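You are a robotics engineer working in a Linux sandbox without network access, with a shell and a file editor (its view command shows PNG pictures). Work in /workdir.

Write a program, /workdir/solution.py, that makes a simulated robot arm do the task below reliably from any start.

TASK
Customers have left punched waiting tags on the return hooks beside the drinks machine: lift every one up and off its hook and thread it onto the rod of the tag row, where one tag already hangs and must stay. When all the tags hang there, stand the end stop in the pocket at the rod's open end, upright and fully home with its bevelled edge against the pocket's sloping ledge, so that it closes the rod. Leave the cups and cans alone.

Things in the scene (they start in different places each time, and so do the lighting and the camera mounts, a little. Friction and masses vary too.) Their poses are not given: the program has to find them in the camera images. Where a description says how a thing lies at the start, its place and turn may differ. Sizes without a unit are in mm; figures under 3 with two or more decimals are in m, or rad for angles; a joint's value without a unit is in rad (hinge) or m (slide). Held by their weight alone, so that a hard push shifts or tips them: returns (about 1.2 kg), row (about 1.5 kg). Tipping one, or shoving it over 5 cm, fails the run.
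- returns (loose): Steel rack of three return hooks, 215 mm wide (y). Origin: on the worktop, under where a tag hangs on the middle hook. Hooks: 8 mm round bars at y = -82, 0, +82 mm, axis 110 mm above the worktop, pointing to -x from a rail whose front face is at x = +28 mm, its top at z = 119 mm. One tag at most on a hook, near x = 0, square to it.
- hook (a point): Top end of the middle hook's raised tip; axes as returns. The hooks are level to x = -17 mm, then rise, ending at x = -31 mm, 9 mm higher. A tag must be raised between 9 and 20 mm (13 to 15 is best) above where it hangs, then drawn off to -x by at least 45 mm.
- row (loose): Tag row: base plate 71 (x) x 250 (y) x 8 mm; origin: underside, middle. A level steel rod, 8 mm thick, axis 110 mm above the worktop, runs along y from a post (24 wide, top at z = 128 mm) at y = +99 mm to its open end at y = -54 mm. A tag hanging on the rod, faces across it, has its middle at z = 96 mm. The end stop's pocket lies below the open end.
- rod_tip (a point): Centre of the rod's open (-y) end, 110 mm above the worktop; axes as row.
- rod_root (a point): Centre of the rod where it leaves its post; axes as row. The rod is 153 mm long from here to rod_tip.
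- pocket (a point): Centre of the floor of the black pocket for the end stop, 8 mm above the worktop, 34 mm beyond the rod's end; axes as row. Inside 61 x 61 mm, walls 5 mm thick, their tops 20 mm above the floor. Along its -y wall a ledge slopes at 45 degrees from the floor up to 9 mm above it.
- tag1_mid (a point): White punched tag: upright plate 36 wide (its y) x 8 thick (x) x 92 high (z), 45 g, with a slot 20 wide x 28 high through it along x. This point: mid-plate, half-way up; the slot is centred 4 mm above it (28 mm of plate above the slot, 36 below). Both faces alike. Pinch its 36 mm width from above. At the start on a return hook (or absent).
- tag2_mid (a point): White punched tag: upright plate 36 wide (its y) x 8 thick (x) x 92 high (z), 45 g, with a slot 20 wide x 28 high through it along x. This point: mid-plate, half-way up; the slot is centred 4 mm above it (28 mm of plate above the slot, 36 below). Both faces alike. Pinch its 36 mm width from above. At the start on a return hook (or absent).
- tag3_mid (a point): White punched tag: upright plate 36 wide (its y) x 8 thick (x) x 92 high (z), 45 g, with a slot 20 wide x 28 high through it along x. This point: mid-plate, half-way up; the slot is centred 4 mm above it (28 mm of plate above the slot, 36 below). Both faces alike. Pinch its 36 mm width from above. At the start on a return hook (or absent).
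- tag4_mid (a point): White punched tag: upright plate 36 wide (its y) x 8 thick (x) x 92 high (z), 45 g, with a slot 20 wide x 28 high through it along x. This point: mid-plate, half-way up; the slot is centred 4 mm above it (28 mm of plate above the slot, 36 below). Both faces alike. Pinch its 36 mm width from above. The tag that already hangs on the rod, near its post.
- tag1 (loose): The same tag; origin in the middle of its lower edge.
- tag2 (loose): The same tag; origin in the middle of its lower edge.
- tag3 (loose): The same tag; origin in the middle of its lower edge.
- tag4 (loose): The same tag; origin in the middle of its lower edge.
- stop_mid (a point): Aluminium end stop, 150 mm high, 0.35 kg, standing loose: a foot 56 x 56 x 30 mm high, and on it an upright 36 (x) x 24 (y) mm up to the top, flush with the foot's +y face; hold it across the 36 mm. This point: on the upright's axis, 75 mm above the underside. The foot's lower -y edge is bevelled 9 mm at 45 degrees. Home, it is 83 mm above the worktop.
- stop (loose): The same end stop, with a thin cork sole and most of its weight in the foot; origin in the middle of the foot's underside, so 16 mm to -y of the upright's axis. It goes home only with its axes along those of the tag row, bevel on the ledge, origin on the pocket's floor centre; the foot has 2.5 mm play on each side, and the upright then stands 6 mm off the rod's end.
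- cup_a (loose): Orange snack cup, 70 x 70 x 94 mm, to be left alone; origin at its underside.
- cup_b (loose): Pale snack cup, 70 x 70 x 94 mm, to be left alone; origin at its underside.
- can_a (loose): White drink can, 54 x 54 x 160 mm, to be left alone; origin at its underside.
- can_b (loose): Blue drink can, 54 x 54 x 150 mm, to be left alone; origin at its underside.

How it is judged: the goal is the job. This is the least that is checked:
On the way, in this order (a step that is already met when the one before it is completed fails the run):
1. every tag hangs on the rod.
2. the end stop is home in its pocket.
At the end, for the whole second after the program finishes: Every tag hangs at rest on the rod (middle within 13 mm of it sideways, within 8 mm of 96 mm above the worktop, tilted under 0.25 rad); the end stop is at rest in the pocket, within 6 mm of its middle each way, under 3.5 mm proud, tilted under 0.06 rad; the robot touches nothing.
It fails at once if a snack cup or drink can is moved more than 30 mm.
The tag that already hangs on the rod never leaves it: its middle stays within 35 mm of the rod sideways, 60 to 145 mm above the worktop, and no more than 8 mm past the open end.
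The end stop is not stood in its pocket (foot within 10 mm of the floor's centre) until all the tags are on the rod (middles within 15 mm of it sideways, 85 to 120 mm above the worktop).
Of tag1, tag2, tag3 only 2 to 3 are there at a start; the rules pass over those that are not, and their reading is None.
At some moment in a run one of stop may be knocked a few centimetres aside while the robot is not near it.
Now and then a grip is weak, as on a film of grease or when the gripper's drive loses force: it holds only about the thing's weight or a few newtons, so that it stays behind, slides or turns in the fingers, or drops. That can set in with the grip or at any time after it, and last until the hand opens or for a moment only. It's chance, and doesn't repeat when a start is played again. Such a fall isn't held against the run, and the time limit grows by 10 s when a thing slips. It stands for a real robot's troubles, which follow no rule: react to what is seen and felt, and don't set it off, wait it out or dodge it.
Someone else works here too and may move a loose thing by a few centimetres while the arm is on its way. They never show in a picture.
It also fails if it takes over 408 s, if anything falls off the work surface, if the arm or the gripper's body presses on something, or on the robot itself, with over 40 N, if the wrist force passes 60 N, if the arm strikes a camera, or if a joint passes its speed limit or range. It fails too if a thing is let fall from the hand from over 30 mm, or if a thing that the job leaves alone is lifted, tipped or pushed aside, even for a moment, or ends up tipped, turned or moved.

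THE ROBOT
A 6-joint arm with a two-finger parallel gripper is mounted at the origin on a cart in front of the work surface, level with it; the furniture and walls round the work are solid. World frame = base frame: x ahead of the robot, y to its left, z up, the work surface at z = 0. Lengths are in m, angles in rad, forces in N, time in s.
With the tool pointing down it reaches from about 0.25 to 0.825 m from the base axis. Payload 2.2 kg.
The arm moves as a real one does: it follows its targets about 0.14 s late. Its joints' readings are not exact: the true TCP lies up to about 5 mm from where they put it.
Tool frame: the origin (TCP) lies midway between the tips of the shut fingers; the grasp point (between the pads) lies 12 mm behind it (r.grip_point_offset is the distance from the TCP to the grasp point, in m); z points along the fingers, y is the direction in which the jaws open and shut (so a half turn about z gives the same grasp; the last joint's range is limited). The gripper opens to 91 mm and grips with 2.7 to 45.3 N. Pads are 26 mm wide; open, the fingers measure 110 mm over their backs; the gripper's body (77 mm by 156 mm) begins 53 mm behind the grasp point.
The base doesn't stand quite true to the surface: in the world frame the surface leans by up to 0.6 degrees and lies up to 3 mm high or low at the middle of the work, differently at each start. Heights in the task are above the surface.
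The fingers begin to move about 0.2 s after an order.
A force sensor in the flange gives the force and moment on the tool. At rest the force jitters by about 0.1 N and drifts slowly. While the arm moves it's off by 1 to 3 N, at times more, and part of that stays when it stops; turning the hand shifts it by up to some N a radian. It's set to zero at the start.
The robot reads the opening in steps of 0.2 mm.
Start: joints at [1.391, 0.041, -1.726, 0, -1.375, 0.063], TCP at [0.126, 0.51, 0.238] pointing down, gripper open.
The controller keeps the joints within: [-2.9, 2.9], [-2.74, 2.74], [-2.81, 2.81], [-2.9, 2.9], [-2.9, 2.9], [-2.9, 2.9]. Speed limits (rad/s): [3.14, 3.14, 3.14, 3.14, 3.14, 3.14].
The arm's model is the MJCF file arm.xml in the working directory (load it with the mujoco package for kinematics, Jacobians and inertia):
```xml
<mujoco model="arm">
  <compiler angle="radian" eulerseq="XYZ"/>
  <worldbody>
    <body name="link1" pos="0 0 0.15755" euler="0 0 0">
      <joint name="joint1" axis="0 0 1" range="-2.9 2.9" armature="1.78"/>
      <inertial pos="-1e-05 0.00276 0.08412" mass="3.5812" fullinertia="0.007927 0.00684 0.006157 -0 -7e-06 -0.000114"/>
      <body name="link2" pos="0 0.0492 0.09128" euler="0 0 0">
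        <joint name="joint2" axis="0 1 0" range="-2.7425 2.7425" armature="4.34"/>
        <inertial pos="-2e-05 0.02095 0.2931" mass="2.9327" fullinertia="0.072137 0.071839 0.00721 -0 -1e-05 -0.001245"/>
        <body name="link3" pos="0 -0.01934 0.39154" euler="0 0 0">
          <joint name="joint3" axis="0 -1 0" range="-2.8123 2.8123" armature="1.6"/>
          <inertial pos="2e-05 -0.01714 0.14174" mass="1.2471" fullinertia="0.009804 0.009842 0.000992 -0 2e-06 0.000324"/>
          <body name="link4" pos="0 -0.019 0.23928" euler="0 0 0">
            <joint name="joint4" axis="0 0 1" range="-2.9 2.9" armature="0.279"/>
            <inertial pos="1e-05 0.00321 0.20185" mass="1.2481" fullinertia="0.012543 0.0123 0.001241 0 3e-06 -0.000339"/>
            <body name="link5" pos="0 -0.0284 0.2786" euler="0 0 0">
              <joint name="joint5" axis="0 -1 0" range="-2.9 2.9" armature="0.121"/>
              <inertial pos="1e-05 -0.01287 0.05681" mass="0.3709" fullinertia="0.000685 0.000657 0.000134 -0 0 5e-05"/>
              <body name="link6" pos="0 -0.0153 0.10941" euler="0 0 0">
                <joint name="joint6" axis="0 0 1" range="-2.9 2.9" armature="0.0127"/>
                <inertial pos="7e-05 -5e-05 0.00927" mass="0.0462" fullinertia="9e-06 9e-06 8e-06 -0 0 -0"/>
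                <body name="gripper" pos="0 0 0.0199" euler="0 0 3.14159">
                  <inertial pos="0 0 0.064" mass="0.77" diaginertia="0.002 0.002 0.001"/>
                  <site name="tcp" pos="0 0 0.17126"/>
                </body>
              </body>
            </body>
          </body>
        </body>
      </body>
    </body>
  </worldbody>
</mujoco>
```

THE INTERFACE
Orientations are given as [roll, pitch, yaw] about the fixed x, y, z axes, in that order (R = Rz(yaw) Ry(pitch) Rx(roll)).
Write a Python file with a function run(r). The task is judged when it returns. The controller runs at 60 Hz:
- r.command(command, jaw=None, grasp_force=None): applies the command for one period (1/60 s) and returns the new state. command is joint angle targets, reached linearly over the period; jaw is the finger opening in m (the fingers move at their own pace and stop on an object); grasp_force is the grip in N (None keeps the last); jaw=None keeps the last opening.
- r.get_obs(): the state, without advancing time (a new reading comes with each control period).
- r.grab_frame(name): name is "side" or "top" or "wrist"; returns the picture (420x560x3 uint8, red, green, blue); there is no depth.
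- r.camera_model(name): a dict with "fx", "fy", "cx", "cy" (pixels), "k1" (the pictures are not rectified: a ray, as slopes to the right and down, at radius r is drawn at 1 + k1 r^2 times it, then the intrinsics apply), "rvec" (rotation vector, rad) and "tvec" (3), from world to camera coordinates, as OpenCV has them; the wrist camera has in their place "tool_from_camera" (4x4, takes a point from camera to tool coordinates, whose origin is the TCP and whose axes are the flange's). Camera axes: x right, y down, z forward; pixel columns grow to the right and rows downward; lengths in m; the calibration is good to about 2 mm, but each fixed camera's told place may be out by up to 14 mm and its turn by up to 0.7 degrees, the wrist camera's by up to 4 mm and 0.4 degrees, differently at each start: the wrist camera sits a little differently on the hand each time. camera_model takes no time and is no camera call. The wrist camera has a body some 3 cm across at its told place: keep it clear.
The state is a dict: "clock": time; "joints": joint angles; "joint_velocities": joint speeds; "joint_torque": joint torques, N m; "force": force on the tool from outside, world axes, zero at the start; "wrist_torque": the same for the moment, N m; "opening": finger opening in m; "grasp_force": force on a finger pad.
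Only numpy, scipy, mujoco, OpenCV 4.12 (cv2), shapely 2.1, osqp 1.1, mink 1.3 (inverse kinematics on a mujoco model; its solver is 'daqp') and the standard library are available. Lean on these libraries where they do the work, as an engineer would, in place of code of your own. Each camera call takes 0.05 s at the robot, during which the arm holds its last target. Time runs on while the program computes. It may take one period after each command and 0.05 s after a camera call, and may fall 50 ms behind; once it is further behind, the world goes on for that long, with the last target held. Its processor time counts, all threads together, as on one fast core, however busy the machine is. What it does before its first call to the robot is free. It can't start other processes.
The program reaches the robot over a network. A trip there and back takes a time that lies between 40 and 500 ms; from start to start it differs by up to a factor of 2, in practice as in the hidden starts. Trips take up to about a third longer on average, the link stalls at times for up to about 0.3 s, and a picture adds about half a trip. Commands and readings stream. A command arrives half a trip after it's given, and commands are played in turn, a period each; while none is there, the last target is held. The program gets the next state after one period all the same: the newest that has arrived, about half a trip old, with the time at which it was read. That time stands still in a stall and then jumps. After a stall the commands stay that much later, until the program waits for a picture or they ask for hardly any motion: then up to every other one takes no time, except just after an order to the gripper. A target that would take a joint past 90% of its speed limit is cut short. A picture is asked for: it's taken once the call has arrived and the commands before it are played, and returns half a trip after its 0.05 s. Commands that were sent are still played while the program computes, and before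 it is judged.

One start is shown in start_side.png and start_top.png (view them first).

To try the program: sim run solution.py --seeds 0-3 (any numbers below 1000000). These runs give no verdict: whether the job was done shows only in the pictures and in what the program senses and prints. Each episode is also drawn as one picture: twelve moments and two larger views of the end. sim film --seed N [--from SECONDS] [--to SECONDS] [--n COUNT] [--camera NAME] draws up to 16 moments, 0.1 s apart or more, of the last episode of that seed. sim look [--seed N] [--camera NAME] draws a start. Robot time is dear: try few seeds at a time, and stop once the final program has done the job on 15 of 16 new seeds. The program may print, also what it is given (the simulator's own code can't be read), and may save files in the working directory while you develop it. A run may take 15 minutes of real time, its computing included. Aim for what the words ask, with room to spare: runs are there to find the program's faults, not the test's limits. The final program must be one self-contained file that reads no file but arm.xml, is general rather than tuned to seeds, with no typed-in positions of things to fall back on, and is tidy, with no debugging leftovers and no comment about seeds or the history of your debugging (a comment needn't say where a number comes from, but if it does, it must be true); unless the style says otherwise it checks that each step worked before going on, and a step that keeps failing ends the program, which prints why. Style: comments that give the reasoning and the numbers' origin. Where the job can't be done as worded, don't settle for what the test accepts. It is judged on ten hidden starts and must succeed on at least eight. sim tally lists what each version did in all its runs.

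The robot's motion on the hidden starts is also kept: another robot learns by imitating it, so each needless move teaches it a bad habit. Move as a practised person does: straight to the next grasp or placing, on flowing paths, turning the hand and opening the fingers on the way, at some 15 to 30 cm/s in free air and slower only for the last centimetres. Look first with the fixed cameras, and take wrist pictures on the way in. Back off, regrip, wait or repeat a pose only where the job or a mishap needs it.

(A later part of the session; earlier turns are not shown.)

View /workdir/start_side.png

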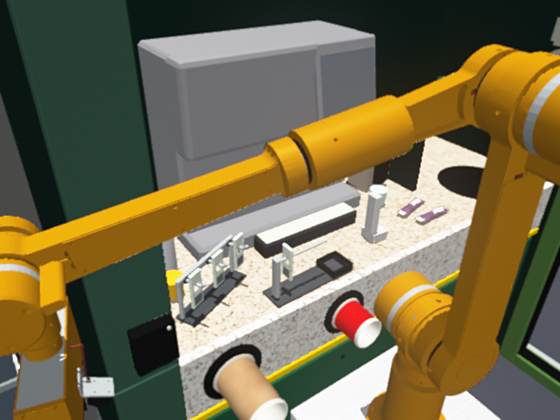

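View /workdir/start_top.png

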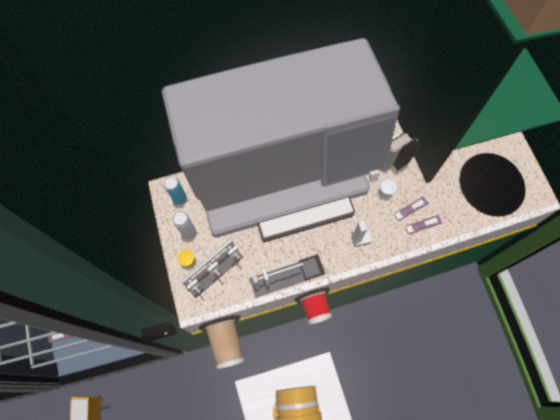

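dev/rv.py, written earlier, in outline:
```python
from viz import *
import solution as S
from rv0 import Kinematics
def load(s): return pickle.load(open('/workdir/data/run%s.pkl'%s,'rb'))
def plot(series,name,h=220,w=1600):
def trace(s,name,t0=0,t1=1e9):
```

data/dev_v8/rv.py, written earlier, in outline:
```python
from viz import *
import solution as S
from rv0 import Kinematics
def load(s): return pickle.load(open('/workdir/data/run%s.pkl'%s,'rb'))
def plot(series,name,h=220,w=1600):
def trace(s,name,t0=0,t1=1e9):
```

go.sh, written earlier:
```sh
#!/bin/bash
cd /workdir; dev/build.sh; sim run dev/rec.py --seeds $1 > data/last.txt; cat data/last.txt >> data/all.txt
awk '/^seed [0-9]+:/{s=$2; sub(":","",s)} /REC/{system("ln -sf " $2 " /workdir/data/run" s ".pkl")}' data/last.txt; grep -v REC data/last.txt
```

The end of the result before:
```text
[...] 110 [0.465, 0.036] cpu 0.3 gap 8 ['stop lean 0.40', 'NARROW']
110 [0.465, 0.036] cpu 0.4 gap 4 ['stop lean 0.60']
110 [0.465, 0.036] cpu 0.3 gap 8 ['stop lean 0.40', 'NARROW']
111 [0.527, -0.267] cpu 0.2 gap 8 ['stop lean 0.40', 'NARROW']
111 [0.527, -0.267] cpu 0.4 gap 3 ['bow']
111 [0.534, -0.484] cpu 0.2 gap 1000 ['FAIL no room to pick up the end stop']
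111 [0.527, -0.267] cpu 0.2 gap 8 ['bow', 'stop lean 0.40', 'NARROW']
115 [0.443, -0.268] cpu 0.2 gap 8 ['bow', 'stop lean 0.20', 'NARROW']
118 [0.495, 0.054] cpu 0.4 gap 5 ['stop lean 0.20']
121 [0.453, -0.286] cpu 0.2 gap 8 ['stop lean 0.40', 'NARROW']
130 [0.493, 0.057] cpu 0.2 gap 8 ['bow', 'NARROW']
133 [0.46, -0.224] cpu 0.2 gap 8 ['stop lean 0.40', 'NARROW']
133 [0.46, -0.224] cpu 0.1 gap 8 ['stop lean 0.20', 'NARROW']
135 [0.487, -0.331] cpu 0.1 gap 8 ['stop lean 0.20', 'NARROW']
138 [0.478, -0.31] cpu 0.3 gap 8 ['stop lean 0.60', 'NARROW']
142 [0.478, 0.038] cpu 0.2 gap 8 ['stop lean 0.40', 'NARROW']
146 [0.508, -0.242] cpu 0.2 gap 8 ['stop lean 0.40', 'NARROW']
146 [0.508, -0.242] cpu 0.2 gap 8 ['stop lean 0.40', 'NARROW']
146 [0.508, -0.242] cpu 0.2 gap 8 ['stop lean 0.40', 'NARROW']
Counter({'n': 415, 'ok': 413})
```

```bash
cd /workdir/dev; ./go.sh 111,139,121,3 | grep -vE "^ +[0-9.]+ +(hook|hung 0)" | cut -c1-170
```

```text
seed 111: ran (43.42 s, 0.88 s of it while the program computed)
  peaks (forces smoothed over 0.04 s; joint_speed as a share of its limit): {'wrist_N': 4.61, 'joint_speed': 0.53}; upsets: ['stop knocked at 26.1 s']
  printed:
    5.0 rack searched [444.8 151.5   5.4  -3.9  -8.2 329.2] 0.74 0.28
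    5.0 grasp [443.3 151.6 111.4  -3.9  -8.2 329.2] 0.058
    10.3   held [-0.7 -0.1 -0.3  0.6  1.8 -0.1] 0.89 15.0 0.0358 [-0.4  0.5  0.3]
    10.3 row [ 508.3 -184.5    4.9   -2.5   -7.5  192.7] 0.82
    12.7   held [ 0.   0.   0.   0.1 -0.   0. ] 0.83 15.0 0.0358 [-0.5  0.6  1.7]
    12.7 row [ 506.6 -182.1    4.6   -2.3   -7.4  192.9] 0.77
    12.7   rod in tag [ 2.8  1.1 -6.1 -0.  -0.3  0.3] slant 0
    12.7   error -1.197625974265904 1.852709734081537
    16.5 rack [442.8 150.9   2.9  -4.2  -7.5 323.4] 0.72
    16.5 grasp [415.3 221.9 114.  293.2  41.1 322.1] 0.074363209798746
    22.8   held [  1.9  -0.2  -0.7  -0.2 -10.3  -1.3] 0.84 15.0 0.0358 [-0.   0.8  0. ]
    22.8 row [ 507.6 -184.6    4.7   -3.4   -7.4  194. ] 0.82
    22.8   hung 1 [17.8  0.1  0.1 10.  -1.1 -4.2] 0.77
    25.0   held [-0.1  0.   0.1  0.   0.7  0.2] 0.81 15.0 0.0358 [ 0.1  0.2 -0. ]
    25.0 row [ 506.5 -182.7    4.9   -2.    -6.8  193.6] 0.79
    25.0   rod in tag [ 2.1  0.6 -5.5  0.2 -2.2 -0.5] slant 0
    25.0   error -0.7196682303992458 1.3277930546861678
    26.9 row [ 506.4 -182.1    5.    -0.7   -7.2  193.7] 0.81
    26.9   hung 1 [17.6 -0.2  0.2  8.8 -2.3 -4. ] 0.76
    26.9   hung 2 [-7.5 -0.5  0.4 20.1  0.3  8.2] 0.81
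    26.9 bowed
    29.2 stop [ 484.7 -457.1    5.4   -0.     0.  -447.2] [ 541.8 -419.7    5.7   -0.5   -4.9 -359.2] 0.94
    29.2 grasp [ 552.3 -406.7  120.9 -560.6  101.3 2730.9]
    36.4   held [-0.4 -0.4 -0.1 -2.5 18.1  2.3] 0.69 24.9 0.024 [-1.8  0.9 -3.1]
    36.4 row [ 505.1 -183.3    6.    -7.9   -4.7  197. ] 0.77
    38.2   held [-0.   0.   0.2 -0.1  0.2  0.1] 0.89 24.9 0.024 [-1.8  1.1 -3.3]
    38.2 row [ 505.6 -183.1    5.6   -8.5   -4.2  195.3] 0.74
    38.2   stop in pocket [-0.3 -1.3 28.7  0.2 -0.6  1.7]
    39.8   held [-0.3 -0.   0.2 -0.2  1.6  0.2] 0.93 24.9 0.024 [-1.6  1.2 -2.8]
    39.8 row [ 506.  -183.     5.1   -9.2   -1.7  193.9] 0.77
    39.8   stop in pocket [-0.5  0.1  1.6  0.2 -1.   1.9]
    41.9 row searched [ 505.1 -183.     6.7  -12.8   -8.3  195.7] 0.64 0.64
    41.9   stop at rest [-0.5  0.6 -1.8  6.1 13.7 23.1] 0.82
    Done: 3 tags hang on the rod and the end stop is home.
seed 139: ran (39.57 s, 0.7 s of it while the program computed)
  peaks (forces smoothed over 0.04 s; joint_speed as a share of its limit): {'wrist_N': 5.48, 'joint_speed': 0.61}
  printed:
    4.8 rack searched [440.6 149.4   7.    0.7  -1.6 307.9] 0.79 0.55
    4.8 grasp [470.9  72.8 113.    0.7  -1.6 307.9] 0.058
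    9.9   held [-0.7 -0.1 -1.5 -1.2 -3.4 -1.6] 0.85 15.0 0.0358 [-0.5  0.2 -0.6]
    9.9 row [ 516.8 -184.7    3.8   -1.1   -7.5 -101.9] 0.89
    12.4   held [ 0.1  0.   0.3 -0.  -0.8  0. ] 0.85 15.0 0.0358 [-0.8  0.3 -0.7]
    12.4 row [ 516.2 -183.3    3.7    0.1   -6.9 -104.1] 0.73
    12.4   rod in tag [ 1.2  0.6 -6.   0.9 -0.2 -1.9] slant 0
    12.4   error -0.611703864299582 1.9256804468783477
    15.8 rack [439.8 149.6   6.5   0.5  -1.3 308.5] 0.73
    15.8 grasp [420.  223.  115.3 397.3  60.4 304.6] 0.07997280936367304
    22.0   held [  4.   -1.9 -10.7 -13.5 -61.8 -13.4] 0.69 15.0 0.0355 [-0.9  0.5 -0.9]
    22.0 row [ 517.5 -185.8    3.4   -0.8   -9.1 -102.5] 0.91
    22.0   hung 1 [18.1 -0.6  0.  35.  -5.3  3.1] 0.72
    24.3   held [ 0.6  0.7  1.4 -0.2  7.5  2.9] 0.83 15.0 0.0355 [-0.6  0.3  2. ]
    24.3 row [ 516.1 -184.3    3.7   -0.3   -6.9 -104. ] 0.79
    24.3   rod in tag [ 0.9  0.8 -6.9  2.9 -8.3 -4.4] slant 0
    24.3   error -0.6735714214890519 2.5868982007707166
    26.0 row [ 516.4 -183.6    4.7    2.1   -6.5 -104.4] 0.84
    26.0   hung 1 [17.8 -0.8  0.3 27.  -5.1  2.6] 0.8
    26.0   hung 2 [-6.9 -0.6  0.4 44.2 -1.7 12.8] 0.89
    28.6 stop [ 440.  -377.6    7.    -0.     0.   992.3] [ 435.9 -378.5    2.1   -4.3    0.5  971.7] 0.9
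    28.6 grasp [ 422.5 -369.1  107.    -3.4   -2.6 -599.1]
    32.6   held [ 0.5  0.2  2.  -1.9 -3.   8.3] 0.94 24.9 0.036 [ 0.9 -4.6 -4.4]
    32.6 row [ 511.6 -180.8    3.4    2.5   -6.3 -104.7] 0.84
    34.5   held [-0.1 -0.6  0.2 -3.5 -0.  -0.1] 0.93 24.9 0.036 [ 0.8 -3.6 -4.6]
    34.5 row [ 513.9 -182.5    3.7    2.4   -6.3 -103.2] 0.85
    34.5   stop in pocket [-2.6 -0.3 28.  -3.4 -0.3 -1.7]
    36.1   held [-0.  -0.1  0.2 -1.   0.  -0.1] 0.95 24.9 0.036 [ 0.8 -3.6 -3.9]
    36.1 row [ 514.2 -182.5    3.7    2.3   -6.  -103.3] 0.92
    36.1   stop in pocket [-0.2 -0.1  1.3 -1.1 -0.3  0.3]
    38.1 row searched [ 513.6 -183.6    5.     2.1    1.8 -102.5] 0.58 0.58
    38.1   stop at rest [-0.3  0.9 -0.8 -6.5  4.3 -4.3] 0.91
    Done: 3 tags hang on the rod and the end stop is home.
seed 121: ran (39.16 s, 0.63 s of it while the program computed)
  peaks (forces smoothed over 0.04 s; joint_speed as a share of its limit): {'wrist_N': 4.03, 'joint_speed': 0.64}; upsets: ['stop was moved 15 mm at 22.2 s']
  printed:
    5.1 rack searched [ 507.3   63.1    5.4    1.6   -7.3 -261.4] 0.75 0.24
    5.1 grasp [ 506.    63.2  111.4    1.6   -7.3 -261.4] 0.058
    10.2   held [-0.7 -0.1 -1.2 -0.1  1.2  1.1] 0.92 15.0 0.0358 [-0.1  0.  -0.6]
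    10.2 row [ 453.2 -199.5    2.5    0.1   -9.   -39.9] 0.92
    12.6   held [-0.   0.   0.2  0.  -1.2  0. ] 0.86 15.0 0.0358 [-0.3 -0.4 -0.4]
    12.6 row [ 453.3 -197.8    2.6    0.9   -9.2  -40.3] 0.71
    12.6   rod in tag [ 1.7  0.  -5.7 -0.   0.3 -0.3] slant 0
    12.6   error 0.0238149799439981 1.5628601981454646
    15.9 rack [ 507.    63.3    4.7    1.5   -5.9 -262. ] 0.76
    15.9 grasp [ 523.   143.6  110.9    1.5   -5.9 -262. ] 0.058
    21.2   held [ 0.2 -0.2 -0.1 -2.1  0.3 -0.3] 0.93 15.0 0.0358 [-0.  -0.5 -0.4]
    21.2 row [ 453.5 -199.1    2.     1.6   -9.3  -41. ] 0.94
    21.2   hung 1 [ 16.9  -0.3   0.1  -2.8 -10.6  -6.2] 0.56
    23.5   held [-0.   0.   0.1  0.   0.3  0. ] 0.8 15.0 0.0358 [-0.6 -0.6  0.8]
    23.5 row [ 453.  -198.     2.8    2.4   -8.7  -41.3] 0.73
    23.5   rod in tag [ 1.2  0.5 -4.9  0.6 -1.7 -0.7] slant 0
    23.5   error -0.4642358169534615 0.7936757393186521
    25.5 row [ 453.4 -197.7    3.     4.8   -8.7  -40.9] 0.84
    25.5   hung 1 [16.8 -0.   0.1  0.   1.7  1.1] 0.76
    25.5   hung 2 [-6.3 -0.5  0.4 14.9 -0.1  2.5] 0.85
    25.5 bowed
    27.7 stop [ 516.8 -443.6    5.4   -0.    -0.  -307. ] [ 529.2 -433.4    2.9    0.4   -6.8 -286.9] 0.98
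    27.7 grasp [ 535.4 -409.9  110.6  379.9 -519.8 1244.7]
    32.3   held [-0.2  0.5 -1.6  3.8  1.3 -1.3] 0.83 25.0 0.036 [-0.5 -1.  -3.1]
    32.3 row [ 453.  -199.2    1.     8.9  -10.7  -41.3] 0.83
    34.1   held [-0.   0.  -0.1  0.3 -0.   0. ] 0.89 25.0 0.036 [-0.1 -1.3 -3.5]
    34.1 row [ 452.8 -199.     1.2    8.9  -10.7  -42.7] 0.82
    34.1   stop in pocket [ 0.4 -1.3 27.7  0.3 -0.1  1.3]
    35.8   held [-0.   0.  -0.1  0.   0.1 -0.1] 0.89 25.0 0.036 [ 0.1 -1.  -3.1]
    35.8 row [ 452.6 -198.7    1.3    8.9  -10.8  -43.3] 0.76
    35.8   stop in pocket [ 0.3 -0.3  0.8  0.1  0.2  0.5]
    37.7 row [ 452.6 -198.2    1.7    4.6  -10.5  -42.9] 0.71
    37.7   stop at rest [ 0.3 -0.9 -0.2 -4.4  2.4  0.1] 0.95
    Done: 3 tags hang on the rod and the end stop is home.
seed 3: ran (48.62 s, 0.68 s of it while the program computed)
  peaks (forces smoothed over 0.04 s; joint_speed as a share of its limit): {'wrist_N': 6.39, 'joint_speed': 0.54}; upsets: ['stop was moved 25 mm at 4.8 s']
  printed:
    5.4 rack searched [ 446.7 -171.6   -0.1    2.5  -14.7 -274.2] 0.72 0.42
    5.4 grasp [ 425.1 -251.4  105.5    2.5  -14.7 -274.2] 0.058
    10.1   held [-1.3  0.1 -2.   0.4 -7.8  2.1] 0.85 15.0 0.0358 [-0.4 -0.  -1.5]
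    10.1 row [ 441.5  125.2   -1.8   -0.5  -13.7 -129.8] 0.94
    12.5   held [ 0.  -0.   0.2 -0.   2.  -0. ] 0.83 15.0 0.0358 [-0.2 -0.3 -1.1]
    12.5 row [ 441.   125.8   -1.7    1.5  -13.8 -131.4] 0.8
    12.5   rod in tag [ 0.3  1.2 -6.   1.  -3.7 -1.2] slant 0
    12.5   error -0.6119102023036694 1.5322862482350912
    15.7 rack [ 446.7 -171.3   -0.2    5.6  -14.7 -275.7] 0.77
    15.7 grasp [ 446.6 -172.   105.8    5.6  -14.7 -275.7] 0.058
    20.2   held [-0.8  0.1 -2.1  1.  -8.1  1.1] 0.83 15.0 0.0358 [-1.1 -0.6 -1.4]
    20.2 row [ 441.3  125.4   -2.     1.2  -14.6 -130.6] 0.95
    20.2   hung 1 [19.2 -1.3  0.1 53.7 -6.8 -7.5] 0.58
    22.5   held [-0.  -0.   0.  -0.  -0.2  0. ] 0.87 15.0 0.0358 [-0.3 -0.1 -1. ]
    22.5 row [ 440.8  125.3   -1.     2.5  -14.  -133.4] 0.77
    22.5   rod in tag [-0.5  1.  -5.1  1.6 -0.3 -2.5] slant 0
    22.5   error -0.4381800406699785 0.5336274835798377
    25.4 rack [ 446.9 -170.9   -0.4    6.   -13.8 -276. ] 0.84
    25.4 grasp [ 464.3  -91.3  106.2    6.   -13.8 -276. ] 0.058
    30.0   held [-1.1  0.1 -2.2  0.5 -9.5  2. ] 0.82 15.0 0.0358 [-0.1 -0.2 -0.5]
    30.0 row [ 441.1  125.    -1.8    1.5  -13.7 -131.4] 0.96
    30.0   hung 1 [ 19.2  -1.2   0.1  52.2  -6.6 -11.7] 0.59
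    30.0   hung 2 [ -3.7  -0.9   0.1  62.9 -12.1   5.6] 0.89
    32.0   held [-0.1 -0.   0.1 -0.  -0.4  0. ] 0.86 15.0 0.0358 [-0.1 -0.8 -0.5]
    32.0 row [ 440.7  125.    -1.8    1.5  -13.8 -132.7] 0.91
    32.0   rod in tag [-0.1  1.  -6.1  1.   0.8 -1.2] slant 0
    32.0   error -0.4364762827889632 1.5743007547558905
    33.8 row [ 440.6  125.2   -0.8    5.2  -13.1 -133. ] 0.86
    33.8   hung 1 [19.3 -1.2  0.2 56.3 -1.5  4.9] 0.81
    33.8   hung 2 [-3.6 -1.2  0.3 54.3 -0.8  4.3] 0.87
    33.8   hung 3 [-26.9  -1.    0.6  54.8   0.4   9.7] 0.83
    37.0 stop [ 496.1 -437.8   -0.1   -0.     0.  1658.2] [ 480.6 -415.6   -2.1  -10.7   -7.1 1670.4] 0.94
    37.0 grasp [ 463.5 -417.   102.7   -2.3  -11.1   99.6]
    42.0   held [ -0.1  -0.2   0.4 -11.5  -0.5   2.9] 0.87 25.0 0.036 [-0.5 -2.3 -4.1]
    42.0 row [ 438.3  125.4   -0.6    4.6  -12.7 -133.1] 0.8
    43.8   held [ 0.   1.3 -0.5  9.1  0.1 -0.4] 0.86 25.0 0.036 [-1.6 -1.7 -4.5]
    43.8 row [ 440.5  127.    -0.7    4.7  -12.8 -132. ] 0.85
    43.8   stop in pocket [-1.9 -1.7 27.5  8.9  0.3 -1.5]
    45.4   held [-0.  -0.  -0.4  1.9  0.2 -0.4] 0.93 25.0 0.036 [-4.1 -1.1  5.3]
    45.4 row [ 440.8  127.    -1.3    5.2  -12.8 -132.2] 0.88
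    45.4   stop in pocket [ 0.2 -0.1  2.2  1.2 -0.4  0.2]
    47.2 row searched [ 440.7  126.    -0.4    5.8  -13.9 -131.4] 0.66 0.66
    47.2   stop at rest [-0.2  1.6 -0.4 -4.6  4.3 -1.2] 0.89
    Done: 4 tags hang on the rod and the end stop is home.
seed 3 drawn, picture: /workdir/pics/film_32_3.png
seed 111 drawn, picture: /workdir/pics/film_32_111.png
seed 121 drawn, picture: /workdir/pics/film_32_121.png
seed 139 drawn, picture: /workdir/pics/film_32_139.png
4 run
```

```bash
cd /workdir/dev; python3 -c "
from rv import *
sheet(139,'../pics/a.png',[4,6,7,8],1.5,2); trace(139,'../pics/b.png',15,23)
"; cd ..; sim film --seed 139 --from 16.5 --to 20.3 --n 16 --camera side
```

View /workdir/pics/a.png

View /workdir/pics/b.png

```text
picture: /workdir/pics/part_5_139.png
```

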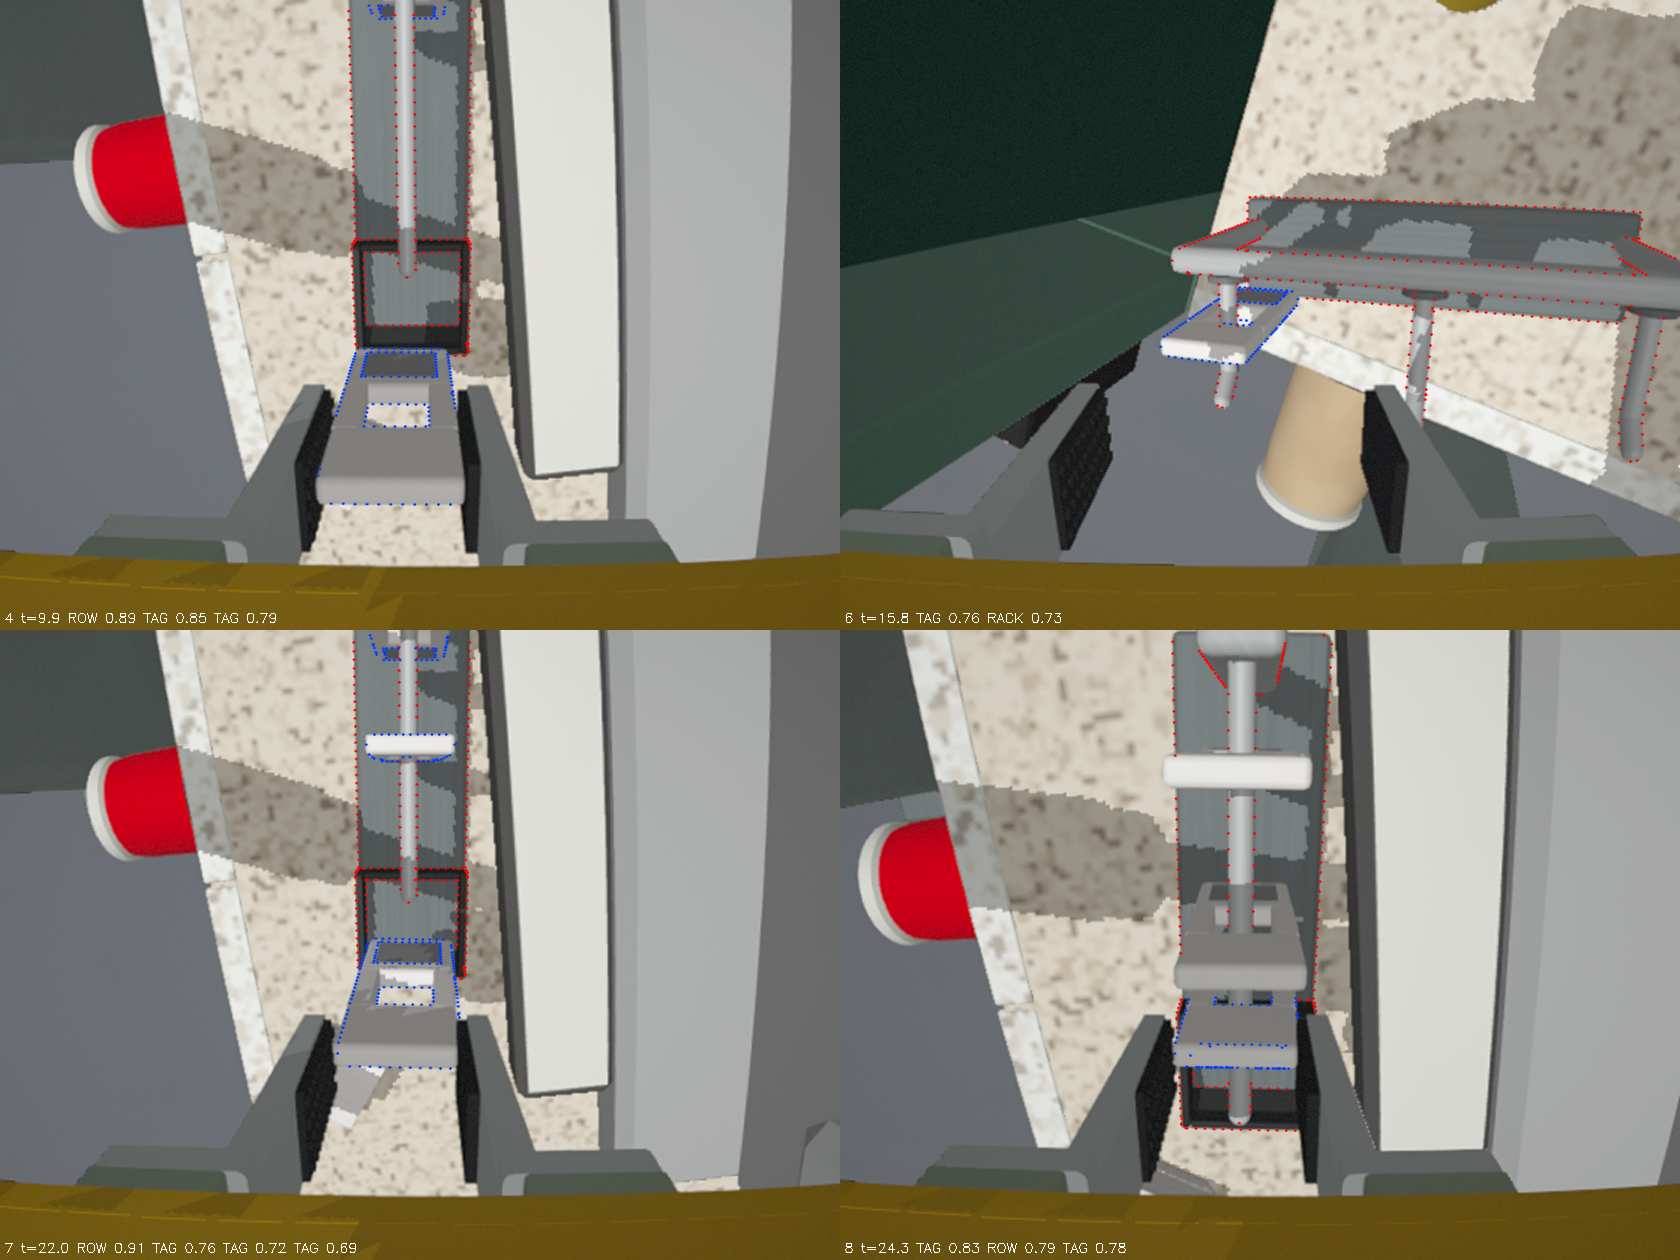

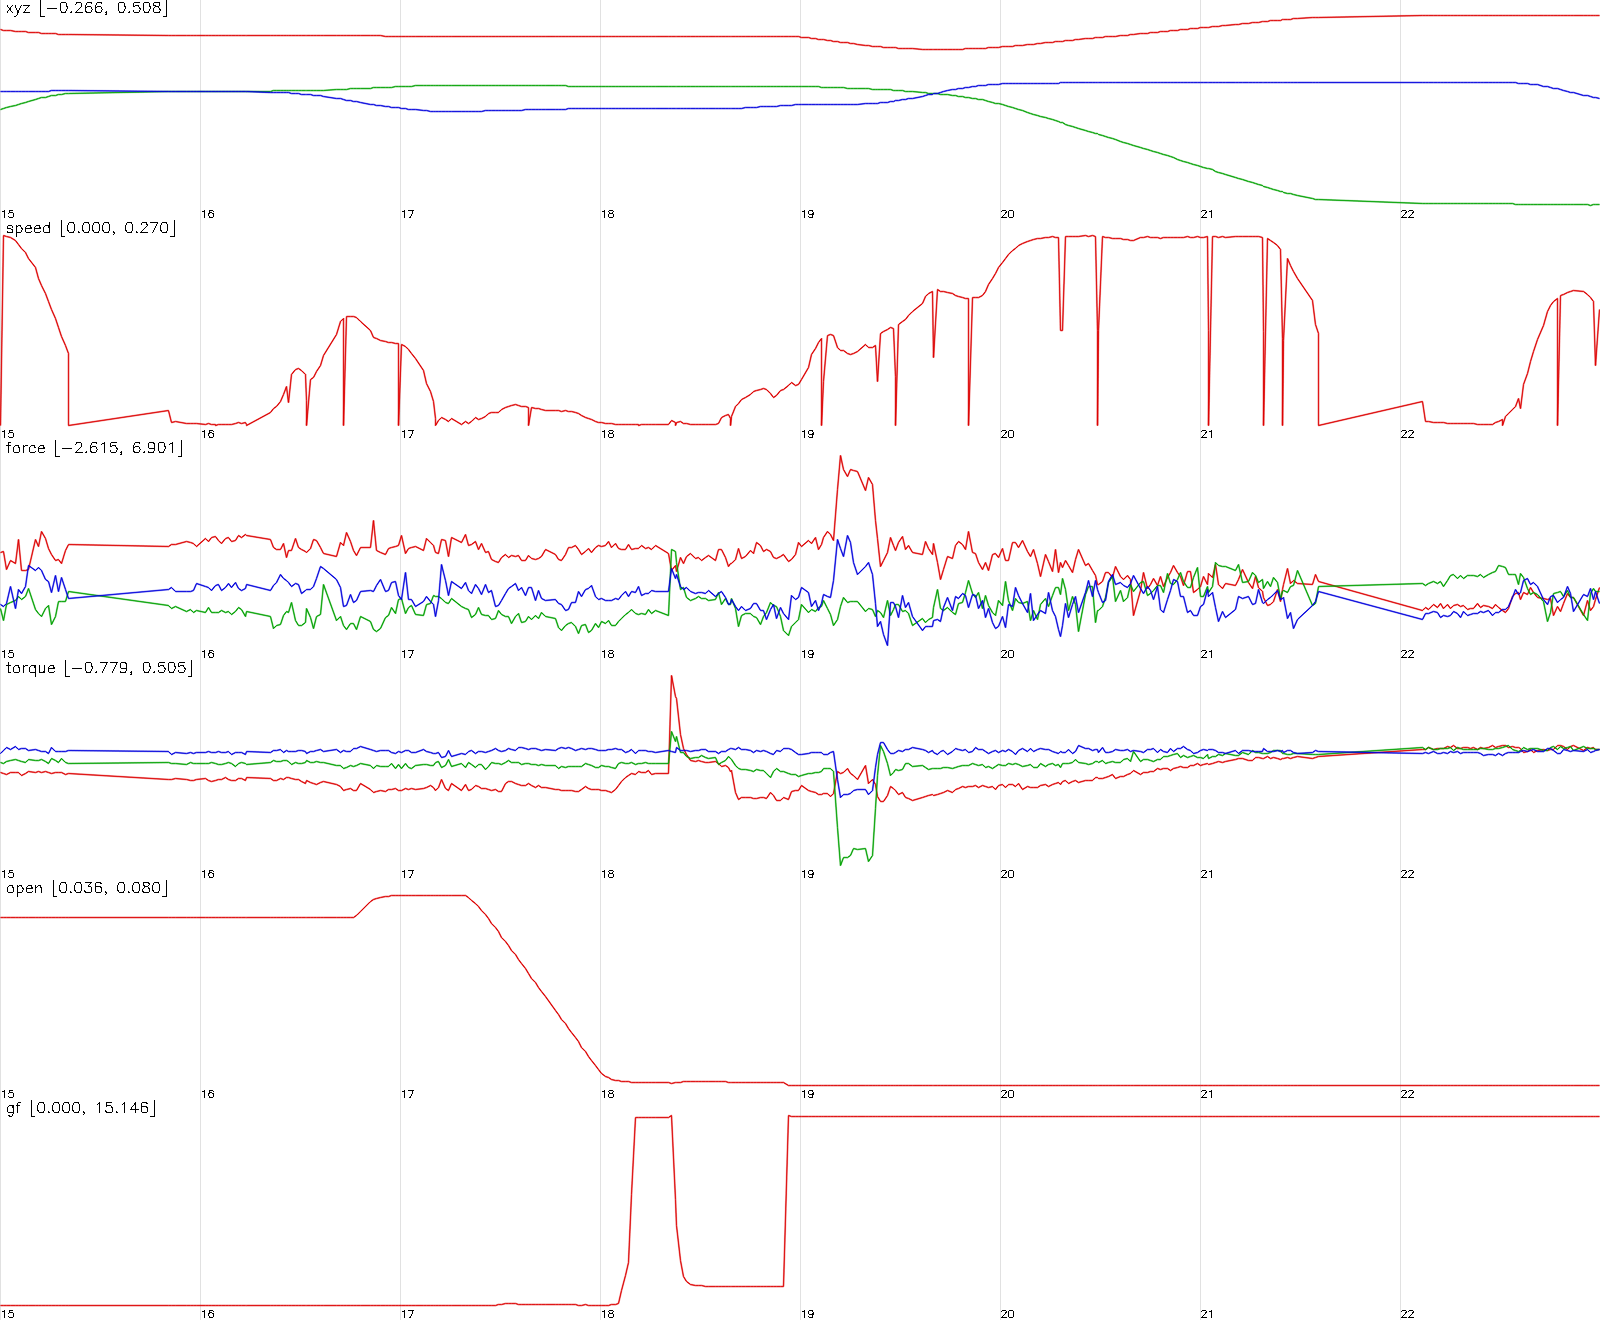

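```bash
cd /workdir/dev; cat > t21.py <<'E'
from rv import *
import glob,os
n=0
for f in sorted(glob.glob('../data/r_*.pkl'),key=os.path.getmtime):
    log=pickle.load(open(f,'rb'))[0]
    t=np.array([l[2]['clock'] for l in log]); gf=np.array([l[2]['grasp_force'] for l in log]); op=np.array([l[2]['opening'] for l in log]); i=0; out=[]
    cmds=[(k,l[1]) for k,l in enumerate(log) if l[1] is not None]
    for (a,j),(b,_) in zip(cmds,cmds[1:]+[(len(log)-1,0)]):
        if j==0:
            n+=1; on=a+np.argmax(gf[a:b]>.3)+12; seg=gf[on:b]
            if len(seg) and seg.min()<12: w=np.flatnonzero(seg<12)+on; out.append('grip %.1f weak %.1f-%.1f min %.1f end %.1f'%(t[on],t[w[0]],t[w[-1]],np.median(gf[w]),t[b]))
    print(os.path.basename(f),out)
print(n)
E
python3 t21.py
```

View /workdir/pics/part_5_139.png

```text
r_0.21869_218860.pkl []
r_0.22391_219590.pkl []
r_0.21096_219626.pkl []
r_0.21869_219626.pkl []
r_0.22294_219627.pkl []
r_0.21676_219922.pkl ['grip 31.2 weak 31.2-31.8 min 0.0 end 31.8']
r_0.22391_219928.pkl []
r_0.21869_219940.pkl []
r_0.22936_220959.pkl []
r_0.22391_220965.pkl []
r_0.21676_220967.pkl ['grip 17.9 weak 17.9-18.3 min 0.0 end 25.0']
r_0.23109_220969.pkl []
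r_0.24421_221264.pkl []
r_0.22936_221267.pkl ['grip 19.0 weak 19.7-19.8 min 4.2 end 25.1']
r_0.22573_221268.pkl ['grip 18.3 weak 18.4-18.9 min 1.5 end 24.3']
r_0.21658_221272.pkl []
51
```

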